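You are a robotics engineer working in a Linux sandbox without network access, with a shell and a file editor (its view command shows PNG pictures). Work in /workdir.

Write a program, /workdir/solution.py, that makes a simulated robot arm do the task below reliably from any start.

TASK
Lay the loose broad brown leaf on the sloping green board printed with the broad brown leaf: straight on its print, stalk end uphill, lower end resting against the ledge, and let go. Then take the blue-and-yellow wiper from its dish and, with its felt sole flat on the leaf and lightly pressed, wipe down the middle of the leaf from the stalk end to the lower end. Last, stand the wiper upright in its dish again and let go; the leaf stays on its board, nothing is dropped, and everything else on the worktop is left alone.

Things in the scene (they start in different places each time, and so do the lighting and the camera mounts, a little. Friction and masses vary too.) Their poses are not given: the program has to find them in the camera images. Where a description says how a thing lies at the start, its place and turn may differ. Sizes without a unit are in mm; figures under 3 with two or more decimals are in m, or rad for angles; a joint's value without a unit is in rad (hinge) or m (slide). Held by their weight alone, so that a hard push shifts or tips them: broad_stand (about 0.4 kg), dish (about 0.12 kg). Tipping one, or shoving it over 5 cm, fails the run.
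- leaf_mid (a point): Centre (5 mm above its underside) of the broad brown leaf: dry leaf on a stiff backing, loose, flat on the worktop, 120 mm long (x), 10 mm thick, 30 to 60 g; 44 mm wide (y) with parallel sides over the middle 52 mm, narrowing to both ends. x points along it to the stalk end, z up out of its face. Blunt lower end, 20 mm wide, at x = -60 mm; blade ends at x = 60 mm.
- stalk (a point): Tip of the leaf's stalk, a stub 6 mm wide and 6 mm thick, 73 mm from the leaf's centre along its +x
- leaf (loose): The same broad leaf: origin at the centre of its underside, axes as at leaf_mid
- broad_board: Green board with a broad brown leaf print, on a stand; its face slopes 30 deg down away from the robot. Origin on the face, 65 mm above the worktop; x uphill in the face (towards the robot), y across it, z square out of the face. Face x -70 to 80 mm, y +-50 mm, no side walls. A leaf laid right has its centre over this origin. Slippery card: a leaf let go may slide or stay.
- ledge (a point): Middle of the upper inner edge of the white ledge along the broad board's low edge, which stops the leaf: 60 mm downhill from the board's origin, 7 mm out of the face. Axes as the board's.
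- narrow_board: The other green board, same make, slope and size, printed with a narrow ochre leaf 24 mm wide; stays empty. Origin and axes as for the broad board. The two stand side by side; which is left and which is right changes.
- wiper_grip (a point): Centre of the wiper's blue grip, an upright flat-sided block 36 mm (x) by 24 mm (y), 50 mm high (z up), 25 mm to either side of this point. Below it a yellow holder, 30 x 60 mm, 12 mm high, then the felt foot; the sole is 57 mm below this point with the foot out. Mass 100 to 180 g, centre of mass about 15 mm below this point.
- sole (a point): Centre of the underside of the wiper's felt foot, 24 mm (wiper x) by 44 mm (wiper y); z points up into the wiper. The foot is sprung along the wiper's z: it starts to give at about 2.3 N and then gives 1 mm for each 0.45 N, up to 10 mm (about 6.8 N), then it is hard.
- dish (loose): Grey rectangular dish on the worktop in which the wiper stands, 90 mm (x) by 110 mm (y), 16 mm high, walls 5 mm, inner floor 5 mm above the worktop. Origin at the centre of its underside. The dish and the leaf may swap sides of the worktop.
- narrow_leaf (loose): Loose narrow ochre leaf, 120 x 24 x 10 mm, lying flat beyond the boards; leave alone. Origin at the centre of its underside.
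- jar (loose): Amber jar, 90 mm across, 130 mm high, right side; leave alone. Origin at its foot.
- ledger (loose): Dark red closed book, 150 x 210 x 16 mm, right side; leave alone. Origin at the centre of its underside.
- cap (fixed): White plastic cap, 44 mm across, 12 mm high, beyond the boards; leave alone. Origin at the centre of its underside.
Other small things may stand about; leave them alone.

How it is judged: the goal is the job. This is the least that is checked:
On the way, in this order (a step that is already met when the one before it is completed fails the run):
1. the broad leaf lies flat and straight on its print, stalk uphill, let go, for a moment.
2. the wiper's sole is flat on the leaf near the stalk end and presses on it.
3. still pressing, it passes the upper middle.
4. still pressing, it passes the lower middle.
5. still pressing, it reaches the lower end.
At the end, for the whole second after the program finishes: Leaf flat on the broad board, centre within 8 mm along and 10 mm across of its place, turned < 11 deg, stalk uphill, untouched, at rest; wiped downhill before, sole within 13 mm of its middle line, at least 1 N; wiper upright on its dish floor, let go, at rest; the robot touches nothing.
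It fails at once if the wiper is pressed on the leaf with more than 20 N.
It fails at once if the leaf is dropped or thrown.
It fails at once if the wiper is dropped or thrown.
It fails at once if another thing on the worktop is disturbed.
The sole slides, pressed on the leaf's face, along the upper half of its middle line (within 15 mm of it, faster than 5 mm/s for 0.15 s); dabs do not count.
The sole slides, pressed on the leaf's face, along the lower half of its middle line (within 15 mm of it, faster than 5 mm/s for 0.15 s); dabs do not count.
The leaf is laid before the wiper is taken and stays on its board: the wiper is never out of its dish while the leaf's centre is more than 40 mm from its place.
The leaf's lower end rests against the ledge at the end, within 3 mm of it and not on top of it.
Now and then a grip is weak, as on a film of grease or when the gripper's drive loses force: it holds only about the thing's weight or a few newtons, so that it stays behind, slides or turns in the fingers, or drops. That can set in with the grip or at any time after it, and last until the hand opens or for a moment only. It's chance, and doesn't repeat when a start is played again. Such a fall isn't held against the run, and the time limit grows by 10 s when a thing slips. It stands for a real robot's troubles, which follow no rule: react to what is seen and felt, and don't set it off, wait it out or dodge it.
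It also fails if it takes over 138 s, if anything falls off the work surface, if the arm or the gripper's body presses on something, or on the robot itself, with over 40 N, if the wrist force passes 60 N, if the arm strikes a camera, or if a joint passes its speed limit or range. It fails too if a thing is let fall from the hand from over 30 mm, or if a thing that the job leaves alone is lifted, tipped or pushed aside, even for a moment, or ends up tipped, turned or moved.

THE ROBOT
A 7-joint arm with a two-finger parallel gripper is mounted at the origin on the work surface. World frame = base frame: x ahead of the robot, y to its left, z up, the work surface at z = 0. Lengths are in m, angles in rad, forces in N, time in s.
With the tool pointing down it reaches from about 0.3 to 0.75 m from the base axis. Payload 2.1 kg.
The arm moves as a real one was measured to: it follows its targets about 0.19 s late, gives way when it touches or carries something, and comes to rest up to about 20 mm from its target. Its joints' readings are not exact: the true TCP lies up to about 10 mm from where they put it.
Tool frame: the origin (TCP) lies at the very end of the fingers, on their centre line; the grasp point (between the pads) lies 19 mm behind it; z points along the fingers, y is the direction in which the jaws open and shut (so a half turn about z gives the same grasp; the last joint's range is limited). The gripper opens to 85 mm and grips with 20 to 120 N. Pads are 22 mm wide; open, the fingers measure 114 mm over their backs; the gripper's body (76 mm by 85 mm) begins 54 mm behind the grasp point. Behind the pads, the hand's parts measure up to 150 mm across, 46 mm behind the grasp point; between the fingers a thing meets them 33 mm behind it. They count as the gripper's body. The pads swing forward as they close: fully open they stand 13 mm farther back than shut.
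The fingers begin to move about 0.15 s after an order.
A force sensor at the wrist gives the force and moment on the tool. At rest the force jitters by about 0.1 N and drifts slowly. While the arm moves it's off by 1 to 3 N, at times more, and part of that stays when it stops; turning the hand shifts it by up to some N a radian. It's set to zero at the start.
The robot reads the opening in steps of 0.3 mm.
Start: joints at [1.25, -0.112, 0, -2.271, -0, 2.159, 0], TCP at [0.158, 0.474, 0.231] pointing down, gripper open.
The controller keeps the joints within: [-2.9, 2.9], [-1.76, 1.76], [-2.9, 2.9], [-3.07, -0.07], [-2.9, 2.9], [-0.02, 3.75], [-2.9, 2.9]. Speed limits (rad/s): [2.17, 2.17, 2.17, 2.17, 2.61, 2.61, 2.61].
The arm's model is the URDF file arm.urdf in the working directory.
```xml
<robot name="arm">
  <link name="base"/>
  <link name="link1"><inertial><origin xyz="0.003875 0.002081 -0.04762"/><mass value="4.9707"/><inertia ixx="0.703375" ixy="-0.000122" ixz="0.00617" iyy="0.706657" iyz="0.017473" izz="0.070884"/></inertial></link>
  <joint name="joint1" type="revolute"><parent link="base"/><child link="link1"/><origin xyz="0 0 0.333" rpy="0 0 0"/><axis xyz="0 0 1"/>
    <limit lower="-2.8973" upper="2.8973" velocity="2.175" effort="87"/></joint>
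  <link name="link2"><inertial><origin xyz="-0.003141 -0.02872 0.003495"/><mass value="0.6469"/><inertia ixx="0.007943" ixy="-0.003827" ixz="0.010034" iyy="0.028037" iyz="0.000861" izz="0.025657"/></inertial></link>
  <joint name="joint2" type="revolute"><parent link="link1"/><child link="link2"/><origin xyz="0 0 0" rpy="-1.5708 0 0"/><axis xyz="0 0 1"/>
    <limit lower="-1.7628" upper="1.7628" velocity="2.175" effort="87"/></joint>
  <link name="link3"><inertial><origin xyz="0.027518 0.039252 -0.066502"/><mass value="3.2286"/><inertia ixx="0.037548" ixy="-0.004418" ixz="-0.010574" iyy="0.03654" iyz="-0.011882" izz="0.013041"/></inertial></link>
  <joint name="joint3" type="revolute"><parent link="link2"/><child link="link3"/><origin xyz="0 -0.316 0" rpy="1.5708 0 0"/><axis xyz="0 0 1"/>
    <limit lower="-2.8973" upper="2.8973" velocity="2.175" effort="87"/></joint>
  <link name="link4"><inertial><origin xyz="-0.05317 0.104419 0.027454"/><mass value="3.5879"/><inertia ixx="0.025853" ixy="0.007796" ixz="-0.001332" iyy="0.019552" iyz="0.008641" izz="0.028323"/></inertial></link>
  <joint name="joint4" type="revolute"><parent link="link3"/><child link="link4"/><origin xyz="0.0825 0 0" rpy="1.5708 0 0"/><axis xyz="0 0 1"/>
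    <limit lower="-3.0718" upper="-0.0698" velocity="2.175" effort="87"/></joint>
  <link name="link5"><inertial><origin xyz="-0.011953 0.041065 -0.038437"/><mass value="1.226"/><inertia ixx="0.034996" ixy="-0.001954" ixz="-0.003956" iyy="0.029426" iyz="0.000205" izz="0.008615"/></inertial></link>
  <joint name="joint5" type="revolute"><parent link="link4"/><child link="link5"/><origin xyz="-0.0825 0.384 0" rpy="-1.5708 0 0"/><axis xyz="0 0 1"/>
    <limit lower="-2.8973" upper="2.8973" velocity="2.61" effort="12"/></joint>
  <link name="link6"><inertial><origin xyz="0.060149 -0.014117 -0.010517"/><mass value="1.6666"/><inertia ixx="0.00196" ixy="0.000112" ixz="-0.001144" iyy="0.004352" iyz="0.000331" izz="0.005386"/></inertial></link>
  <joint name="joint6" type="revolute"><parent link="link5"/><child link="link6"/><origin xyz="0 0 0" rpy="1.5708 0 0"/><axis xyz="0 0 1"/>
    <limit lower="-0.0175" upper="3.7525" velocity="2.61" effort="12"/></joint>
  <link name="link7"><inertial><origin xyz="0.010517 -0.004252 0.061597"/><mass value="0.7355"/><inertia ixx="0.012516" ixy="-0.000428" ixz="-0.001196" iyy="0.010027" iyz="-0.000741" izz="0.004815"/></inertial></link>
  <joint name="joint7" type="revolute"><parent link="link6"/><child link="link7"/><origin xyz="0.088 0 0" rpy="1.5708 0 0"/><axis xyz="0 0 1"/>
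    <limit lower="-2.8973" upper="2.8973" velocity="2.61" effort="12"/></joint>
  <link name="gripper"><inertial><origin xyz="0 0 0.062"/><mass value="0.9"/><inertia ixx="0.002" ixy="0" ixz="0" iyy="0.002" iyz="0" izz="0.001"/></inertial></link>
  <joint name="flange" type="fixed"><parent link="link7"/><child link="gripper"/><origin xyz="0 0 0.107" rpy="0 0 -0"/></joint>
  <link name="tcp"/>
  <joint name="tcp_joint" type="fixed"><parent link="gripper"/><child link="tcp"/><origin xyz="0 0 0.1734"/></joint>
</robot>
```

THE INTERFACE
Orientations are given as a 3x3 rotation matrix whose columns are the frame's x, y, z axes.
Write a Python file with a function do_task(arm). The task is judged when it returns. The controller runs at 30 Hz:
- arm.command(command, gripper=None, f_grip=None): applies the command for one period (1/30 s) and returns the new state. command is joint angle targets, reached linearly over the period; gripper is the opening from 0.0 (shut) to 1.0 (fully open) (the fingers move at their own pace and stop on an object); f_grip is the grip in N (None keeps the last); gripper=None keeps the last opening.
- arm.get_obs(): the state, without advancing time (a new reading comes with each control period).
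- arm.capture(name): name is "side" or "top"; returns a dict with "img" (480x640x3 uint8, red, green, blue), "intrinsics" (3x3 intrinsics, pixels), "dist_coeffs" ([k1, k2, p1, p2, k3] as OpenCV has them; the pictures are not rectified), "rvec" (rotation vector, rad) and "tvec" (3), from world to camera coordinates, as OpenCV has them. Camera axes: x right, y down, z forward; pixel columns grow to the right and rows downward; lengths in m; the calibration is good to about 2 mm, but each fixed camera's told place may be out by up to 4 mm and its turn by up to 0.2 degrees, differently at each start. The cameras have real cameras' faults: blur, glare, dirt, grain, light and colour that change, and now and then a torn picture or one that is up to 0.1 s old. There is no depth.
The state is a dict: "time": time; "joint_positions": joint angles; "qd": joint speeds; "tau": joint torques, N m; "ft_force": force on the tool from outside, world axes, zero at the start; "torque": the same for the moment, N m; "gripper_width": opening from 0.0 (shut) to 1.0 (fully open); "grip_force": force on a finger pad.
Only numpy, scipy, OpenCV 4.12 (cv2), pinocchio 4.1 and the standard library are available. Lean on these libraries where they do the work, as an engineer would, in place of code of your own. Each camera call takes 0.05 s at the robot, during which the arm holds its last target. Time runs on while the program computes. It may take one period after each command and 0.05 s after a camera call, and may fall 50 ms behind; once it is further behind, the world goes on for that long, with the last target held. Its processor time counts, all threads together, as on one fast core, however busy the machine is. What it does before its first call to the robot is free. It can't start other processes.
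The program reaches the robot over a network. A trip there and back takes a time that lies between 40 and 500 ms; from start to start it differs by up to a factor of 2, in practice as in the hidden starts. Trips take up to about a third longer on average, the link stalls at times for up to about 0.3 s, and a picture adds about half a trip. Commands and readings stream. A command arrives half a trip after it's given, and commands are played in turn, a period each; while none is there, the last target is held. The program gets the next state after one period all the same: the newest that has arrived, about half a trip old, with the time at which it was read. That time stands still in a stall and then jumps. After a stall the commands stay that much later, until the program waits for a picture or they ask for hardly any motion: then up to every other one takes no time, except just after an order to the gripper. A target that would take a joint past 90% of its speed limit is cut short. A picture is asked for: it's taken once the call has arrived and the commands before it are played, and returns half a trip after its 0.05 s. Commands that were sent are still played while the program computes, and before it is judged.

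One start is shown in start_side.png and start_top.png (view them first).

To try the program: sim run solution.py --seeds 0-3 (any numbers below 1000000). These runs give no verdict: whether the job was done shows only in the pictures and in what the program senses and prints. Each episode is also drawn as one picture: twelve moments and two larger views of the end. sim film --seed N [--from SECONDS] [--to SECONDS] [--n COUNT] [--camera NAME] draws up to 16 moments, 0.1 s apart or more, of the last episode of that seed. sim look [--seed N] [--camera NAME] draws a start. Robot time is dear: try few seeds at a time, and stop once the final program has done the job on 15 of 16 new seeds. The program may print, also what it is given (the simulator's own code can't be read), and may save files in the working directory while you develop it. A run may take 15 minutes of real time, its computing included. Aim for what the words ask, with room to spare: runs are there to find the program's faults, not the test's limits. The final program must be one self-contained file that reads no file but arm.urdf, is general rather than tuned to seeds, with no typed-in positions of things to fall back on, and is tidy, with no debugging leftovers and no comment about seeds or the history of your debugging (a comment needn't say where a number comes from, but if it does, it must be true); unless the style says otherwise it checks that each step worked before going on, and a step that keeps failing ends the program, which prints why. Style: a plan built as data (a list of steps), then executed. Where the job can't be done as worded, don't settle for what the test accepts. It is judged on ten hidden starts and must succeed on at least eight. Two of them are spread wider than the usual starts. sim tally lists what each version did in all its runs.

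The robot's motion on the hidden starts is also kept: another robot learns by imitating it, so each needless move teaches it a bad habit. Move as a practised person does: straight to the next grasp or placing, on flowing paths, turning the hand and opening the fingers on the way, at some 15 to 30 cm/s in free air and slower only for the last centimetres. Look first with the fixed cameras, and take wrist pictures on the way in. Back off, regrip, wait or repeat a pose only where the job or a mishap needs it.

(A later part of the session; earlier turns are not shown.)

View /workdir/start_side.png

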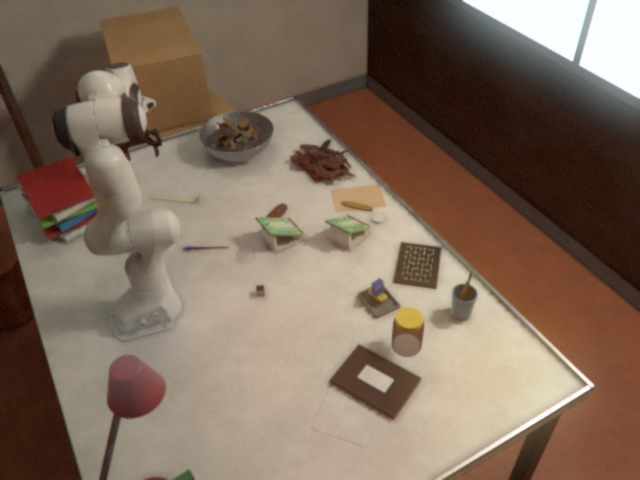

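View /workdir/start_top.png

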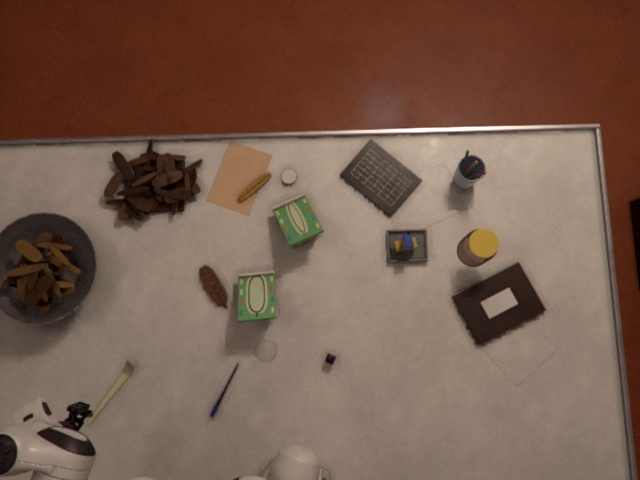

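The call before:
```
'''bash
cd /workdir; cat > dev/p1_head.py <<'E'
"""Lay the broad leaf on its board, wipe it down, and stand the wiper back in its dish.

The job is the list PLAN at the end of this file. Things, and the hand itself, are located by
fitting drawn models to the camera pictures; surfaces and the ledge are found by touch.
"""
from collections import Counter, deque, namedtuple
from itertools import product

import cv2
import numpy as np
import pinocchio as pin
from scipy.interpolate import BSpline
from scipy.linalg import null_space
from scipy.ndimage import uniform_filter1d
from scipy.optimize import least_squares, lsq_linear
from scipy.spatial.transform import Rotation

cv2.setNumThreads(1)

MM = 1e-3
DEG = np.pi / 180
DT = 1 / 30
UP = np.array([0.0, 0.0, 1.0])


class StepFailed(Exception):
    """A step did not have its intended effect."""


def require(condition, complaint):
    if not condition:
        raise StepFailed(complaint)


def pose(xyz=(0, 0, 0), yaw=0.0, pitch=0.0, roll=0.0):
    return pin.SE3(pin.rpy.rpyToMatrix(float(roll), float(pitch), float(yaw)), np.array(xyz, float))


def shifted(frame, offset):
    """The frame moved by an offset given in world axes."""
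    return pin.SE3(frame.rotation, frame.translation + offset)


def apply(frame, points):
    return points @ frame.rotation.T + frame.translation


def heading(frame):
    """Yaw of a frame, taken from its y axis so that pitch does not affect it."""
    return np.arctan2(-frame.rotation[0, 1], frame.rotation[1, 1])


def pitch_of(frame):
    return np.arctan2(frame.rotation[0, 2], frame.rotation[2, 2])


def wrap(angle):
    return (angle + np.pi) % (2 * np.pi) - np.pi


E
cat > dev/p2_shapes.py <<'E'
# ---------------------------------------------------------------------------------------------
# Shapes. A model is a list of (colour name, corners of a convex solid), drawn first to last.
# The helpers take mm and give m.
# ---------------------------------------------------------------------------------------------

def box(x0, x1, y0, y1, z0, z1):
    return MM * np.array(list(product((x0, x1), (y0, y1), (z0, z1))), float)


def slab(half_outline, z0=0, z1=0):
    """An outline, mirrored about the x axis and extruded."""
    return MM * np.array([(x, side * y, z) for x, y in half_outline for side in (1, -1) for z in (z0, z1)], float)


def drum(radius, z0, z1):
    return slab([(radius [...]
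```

View /tmp/m.png

```text
0 0.40 [-8.2 -3.1  0. ] [506.8 420.3 110.4] 0.099 [506.7 420.  110. ] 0.111 1.15 [ 529.  -367.4  197. ] 0.061 [ 630. -522.    0.]
0 0.38 [-8.1 -3.1  0. ] [506.8 420.2 110.4] 0.099 [506.8 419.9 109.9] 0.111 1.15 [ 529.  -367.4  196.9] 0.062 [ 630. -522.    0.]
1 0.37 [  1.6 -15.    0. ] [ 463.6 -239.    -2.1] 0.079 [ 461.9 -238.9  177.8] 0.044 1.61 [457.9 388.4 152.9] 0.070 [ 627. -516.    0.]
1 0.39 [  1.6 -14.9   0. ] [ 465. -239.   -2.] 0.082 [ 462.  -238.8  177.8] 0.045 1.63 [457.9 388.4 153. ] 0.069 [ 627. -516.    0.]
2 0.36 [-1.3  4.5  0. ] [ 566.9 -356.4    4.9] 0.093 [ 564.7 -356.2  184.1] 0.068 1.32 [545.4 384.3 205.1] 0.112 [ 582. -543.    0.]
2 0.33 [-1.6  4.5  0. ] [ 566.9 -356.4    4.8] 0.093 [ 564.9 -356.1  184.1] 0.068 1.30 [545.3 384.2 207.3] 0.130 [ 579. -543.    0.]
3 0.36 [-1.1 -7.2  0. ] [549.7 213.4 107.7] 0.088 [550.8 211.6 288.9] 0.077 1.25 [ 486.  -311.9  138.5] 0.099 [ 609. -549.    0.]
3 0.37 [-1.1 -7.1  0. ] [549.8 213.3 107.6] 0.086 [550.8 211.7 288.9] 0.075 1.26 [ 486.  -311.9  138.4] 0.099 [ 609. -549.    0.]
4 0.37 [-2.1  2.6  0. ] [ 479.5 -373.8   65.7] 0.060 [ 479.9 -374.4   67.3] 0.049 1.36 [568.4 225.1 218.7] 0.106 [ 570. -519.    0.]
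4 0.37 [-2.2  3.2  0. ] [ 479.5 -373.6   65.7] 0.060 [ 479.9 -374.4   67.5] 0.051 1.35 [568.2 225.1 219.4] 0.101 [ 573. -516.    0.]
5 0.32 [-0.1  2.9  0. ] [466.3 352.9 152.9] 0.072 [468.  352.  333.1] 0.054 1.53 [ 603.6 -332.9  182.1] 0.065 [ 558. -543.    0.]
5 0.32 [-0.1  2.9  0. ] [466.2 352.8 152.9] 0.070 [468.  352.  333.1] 0.054 1.52 [ 603.6 -332.9  182.1] 0.064 [ 561. -543.    0.]
6 0.33 [3.8 3.6 0. ] [ 476.9 -235.2  133.2] 0.051 [ 477.1 -235.3  132.9] 0.033 1.68 [452.8 279.1 160.9] 0.113 [ 618. -537.    0.]
6 0.32 [3.9 3.7 0. ] [ 477.  -235.2  133.2] 0.052 [ 477.1 -235.3  132.9] 0.033 1.63 [452.9 279.2 160.8] 0.111 [ 618. -537.    0.]
7 0.32 [-3.3  2.1  0. ] [519.  359.1  21. ] 0.050 [518.5 359.1  21.4] 0.026 1.88 [ 507.6 -306.3  220.4] 0.055 [ 576. -528.    0.]
7 0.31 [-3.3  2.3  0. ] [519.1 359.2  21. ] 0.050 [518.5 359.1  21.4] 0.026 1.90 [ 507.6 -306.3  220.5] 0.055 [ 576. -528.    0.]
100 [576.3  32.5 175.5] 0.111 [ 620.9 -154.7  173.6] 0.080 [484.8 333.9  39.4] 0.066 [484.3 333.5  39.7] 0.043 1.70 [ 417.8 -223.1  223.5] 0.047 [ 639. -489.    0.]
101 [ 595.6 -154.6  182.2] 0.090 [605.1 196.7 186.7] 0.081 [ 381.7 -403.    61.6] 0.077 [ 381.3 -403.6   61.7] 0.071 1.48 [397.3 368.3  81.7] 0.217 [ 642. -510.    0.]
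102 [515.7 208.4 179.8] 0.075 [575.7 -18.1 178.7] 0.061 [ 430.6 -333.2  139.2] 0.040 [ 431.  -333.4  139. ] 0.031 1.72 [467.6 424.  150.1] 0.044 [ 609. -456.    0.]
103 [516.5 -79.7 188.9] 0.129 [566.7  64.8 165.5] 0.132 [410.4 454.3  79.3] 0.089 [410.  452.6 258.7] 0.074 1.36 [ 444.1 -244.3  129. ] 0.061 [ 606. -513.    0.]
104 [502.9  87.3 175.4] 0.132 [562.2 -62.4 162.9] 0.099 [510.9 282.3 149.1] 0.053 [511.3 282.  149.1] 0.036 1.77 [ 526.7 -242.6  192.3] 0.061 [ 648. -501.    0.]
105 [595.  113.8 181.1] 0.079 [ 618.5 -188.9  157.7] 0.072 [ 443.5 -409.9   71. ] 0.066 [ 443.3 -410.7   71. ] 0.045 1.73 [480.2 304.  192.9] 0.062 [ 609. -549.    0.]
106 [470.6  21.4 182.6] 0.152 [494.4 167.7 210.6] 0.126 [ 526.1 -245.3   46.9] 0.048 [ 525.9 -245.8   46.9] 0.029 1.96 [410.2 307.6 191.6] 0.107 [ 621. -468.    0.]
107 [550.3  83.5 186.1] 0.110 [591.7 -64.6 179.8] 0.086 [512.  286.2  61.9] 0.037 [511.7 285.5  61.9] 0.025 1.89 [ 581.  -352.6  178.8] 0.056 [ 624. -483.    0.]
108 [585.8  41.8 177.7] 0.083 [ 489.7 -186.6  191.3] 0.073 [501.9 238.4 144.2] 0.067 [503.7 237.1 324.3] 0.039 1.71 [ 547.5 -375.5  179.1] 0.051 [ 582. -528.    0.]
109 [619.5  16.8 178.3] 0.097 [429.7 160.6 202.3] 0.087 [528.6 456.4 132.5] 0.051 [529.3 455.7 132.3] 0.029 2.03 [ 399.5 -233.9  229.7] 0.051 [ 570. -471.    0.]
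110 [609.6 -12.4 182. ] 0.090 [657.9 132.  202.5] 0.191 [393.8 262.7 123. ] 0.045 [395.2 260.6 303.2] 0.021 2.09 [ 550.  -398.9  181.9] 0.077 [ 642. -510.    0.]
111 [566.7 166.3 186. ] 0.138 [515.5   1.7 196.1] 0.103 [ 507.8 -288.2   62.9] 0.043 [ 507.2 -289.4   62.8] 0.029 1.90 [382.3 380.9 205.6] 0.057 [ 570. -504.    0.]
112 [495.2 146.9 173. ] 0.111 [536.3 -18.4 176.9] 0.053 [593.3 256.3  97.4] 0.146 [593.7 254.5 277.3] 0.105 1.32 [ 553.5 -281.3  164.7] 0.059 [ 648. -495.    0.]
113 [601.7 138.4 183.7] 0.098 [419.2   4.7 167.8] 0.095 [ 546.7 -311.2   25.1] 0.057 [ 544.7 -312.5  205.2] 0.029 1.95 [439.3 251.4 208.9] 0.083 [ 636. -492.    0.]
114 [ 494.7 -183.8  184.4] 0.089 [554.8  48.7 168.7] 0.077 [ 471.  -414.3   -1.4] 0.087 [ 468.9 -414.2  178.3] 0.061 1.41 [451.6 291.5 136.4] 0.126 [ 627. -528.    0.]
115 [605.3 -14.9 188.3] 0.126 [669.2 221.7 191.5] 0.132 [ 479.5 -363.    43.8] 0.083 [ 479.  -363.9  223.5] 0.054 1.51 [582.7 410.4 207.8] 0.058 [ 660. -486.    0.]
116 [463.9  -6.7 191.3] 0.102 [637.4 -97.9 171. ] 0.082 [ 616.3 -302.7  125.7] 0.091 [ 617.3 -303.9  126.3] 0.059 1.69 [375.3 305.7 227. ] 0.064 [ 609. -483.    0.]
117 [460.2 132.5 179.8] 0.073 [ 470.  -101.2  178.7] 0.057 [546.2 422.8  40.1] 0.106 [545.  421.6 220.7] 0.082 1.28 [ 466.6 -333.4  201.9] 0.040 [ 567. -483.    0.]
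118 [516.1  -2.1 178.6] 0.105 [591.6 199.5 191.9] 0.105 [ 495.2 -448.9   99. ] 0.051 [ 495.3 -449.7   98.8] 0.032 1.92 [455.  177.2 208. ] 0.105 [744. 162.   0.]
119 [574.1  -1.5 175.6] 0.110 [ 574.5 -150.6  166.1] 0.090 [ 432.3 -254.1   14.4] 0.048 [ 432.  -254.2   14.3] 0.029 2.01 [552.4 234.  210. ] 0.056 [ 621. -507.    0.]
120 [539.5  41.6 185.6] 0.112 [ 431.4 -132.3  155.8] 0.168 [ 572.  -197.3   65.8] 0.066 [ 570.8 -199.5  246.1] 0.041 1.65 [472.6 287.8 154.4] 0.053 [ 609. -492.    0.]
121 [592.4   5.7 184.1] 0.076 [ 416.2 -165.5  179.2] 0.056 [ 437.6 -346.1  133.7] 0.095 [ 437.7 -346.2  133.6] 0.088 1.19 [382.9 330.9 215.6] 0.055 [ 579. -489.    0.]
122 [462.  131.3 178.5] 0.082 [475.5  -9.1 173.4] 0.088 [ 479.3 -369.2  115.9] 0.090 [ 480.7 -371.2  296.3] 0.062 1.27 [455.6 302.  195.5] 0.066 [ 651. -498.    0.]
123 [ 436.4 -119.9  176.5] 0.089 [437.6  89.6 178.8] 0.060 [ 403.1 -327.7   17. ] 0.052 [ 402.5 -327.9   16.9] 0.034 1.81 [486.4 348.3 199.8] 0.068 [ 648. -495.    0.]
e1 3 [16.1  5.6] 0.2005113163237351 0.027403321000001313
e1 5 [16.4 14.1] 0.23226298525519098 0.026977910000002936
e1 7 [-17.2 -11.5] 0.13684473674771336 0.027149919999999383
e1 15 [-2.9 16. ] 0.14970664455622665 0.027795980000000498
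e1 17 [ -4.6  -7.5 -11.6   0.4   0.7] 0.14436365715446595 0.07830069999999978
e2 3 [9.3 7.7] 0.19104560984495003 0.029683001000002207
e2 5 [  10.8    7.6   -8.3    1.7 1157.5] 0.1265669019910756 0.08497440200000028
e2 7 [-10.6  -7.2  -2.5   1.8 -15.3] 0.12160183834333302 0.06121730399999947
e2 15 [-12.1   5.8] 0.07022755829691646 0.02696728100000101
e2 17 [ -3.4  -1.7  -6.1  -6.9 342.6] 0.238607930870998 0.06873432700000137
```

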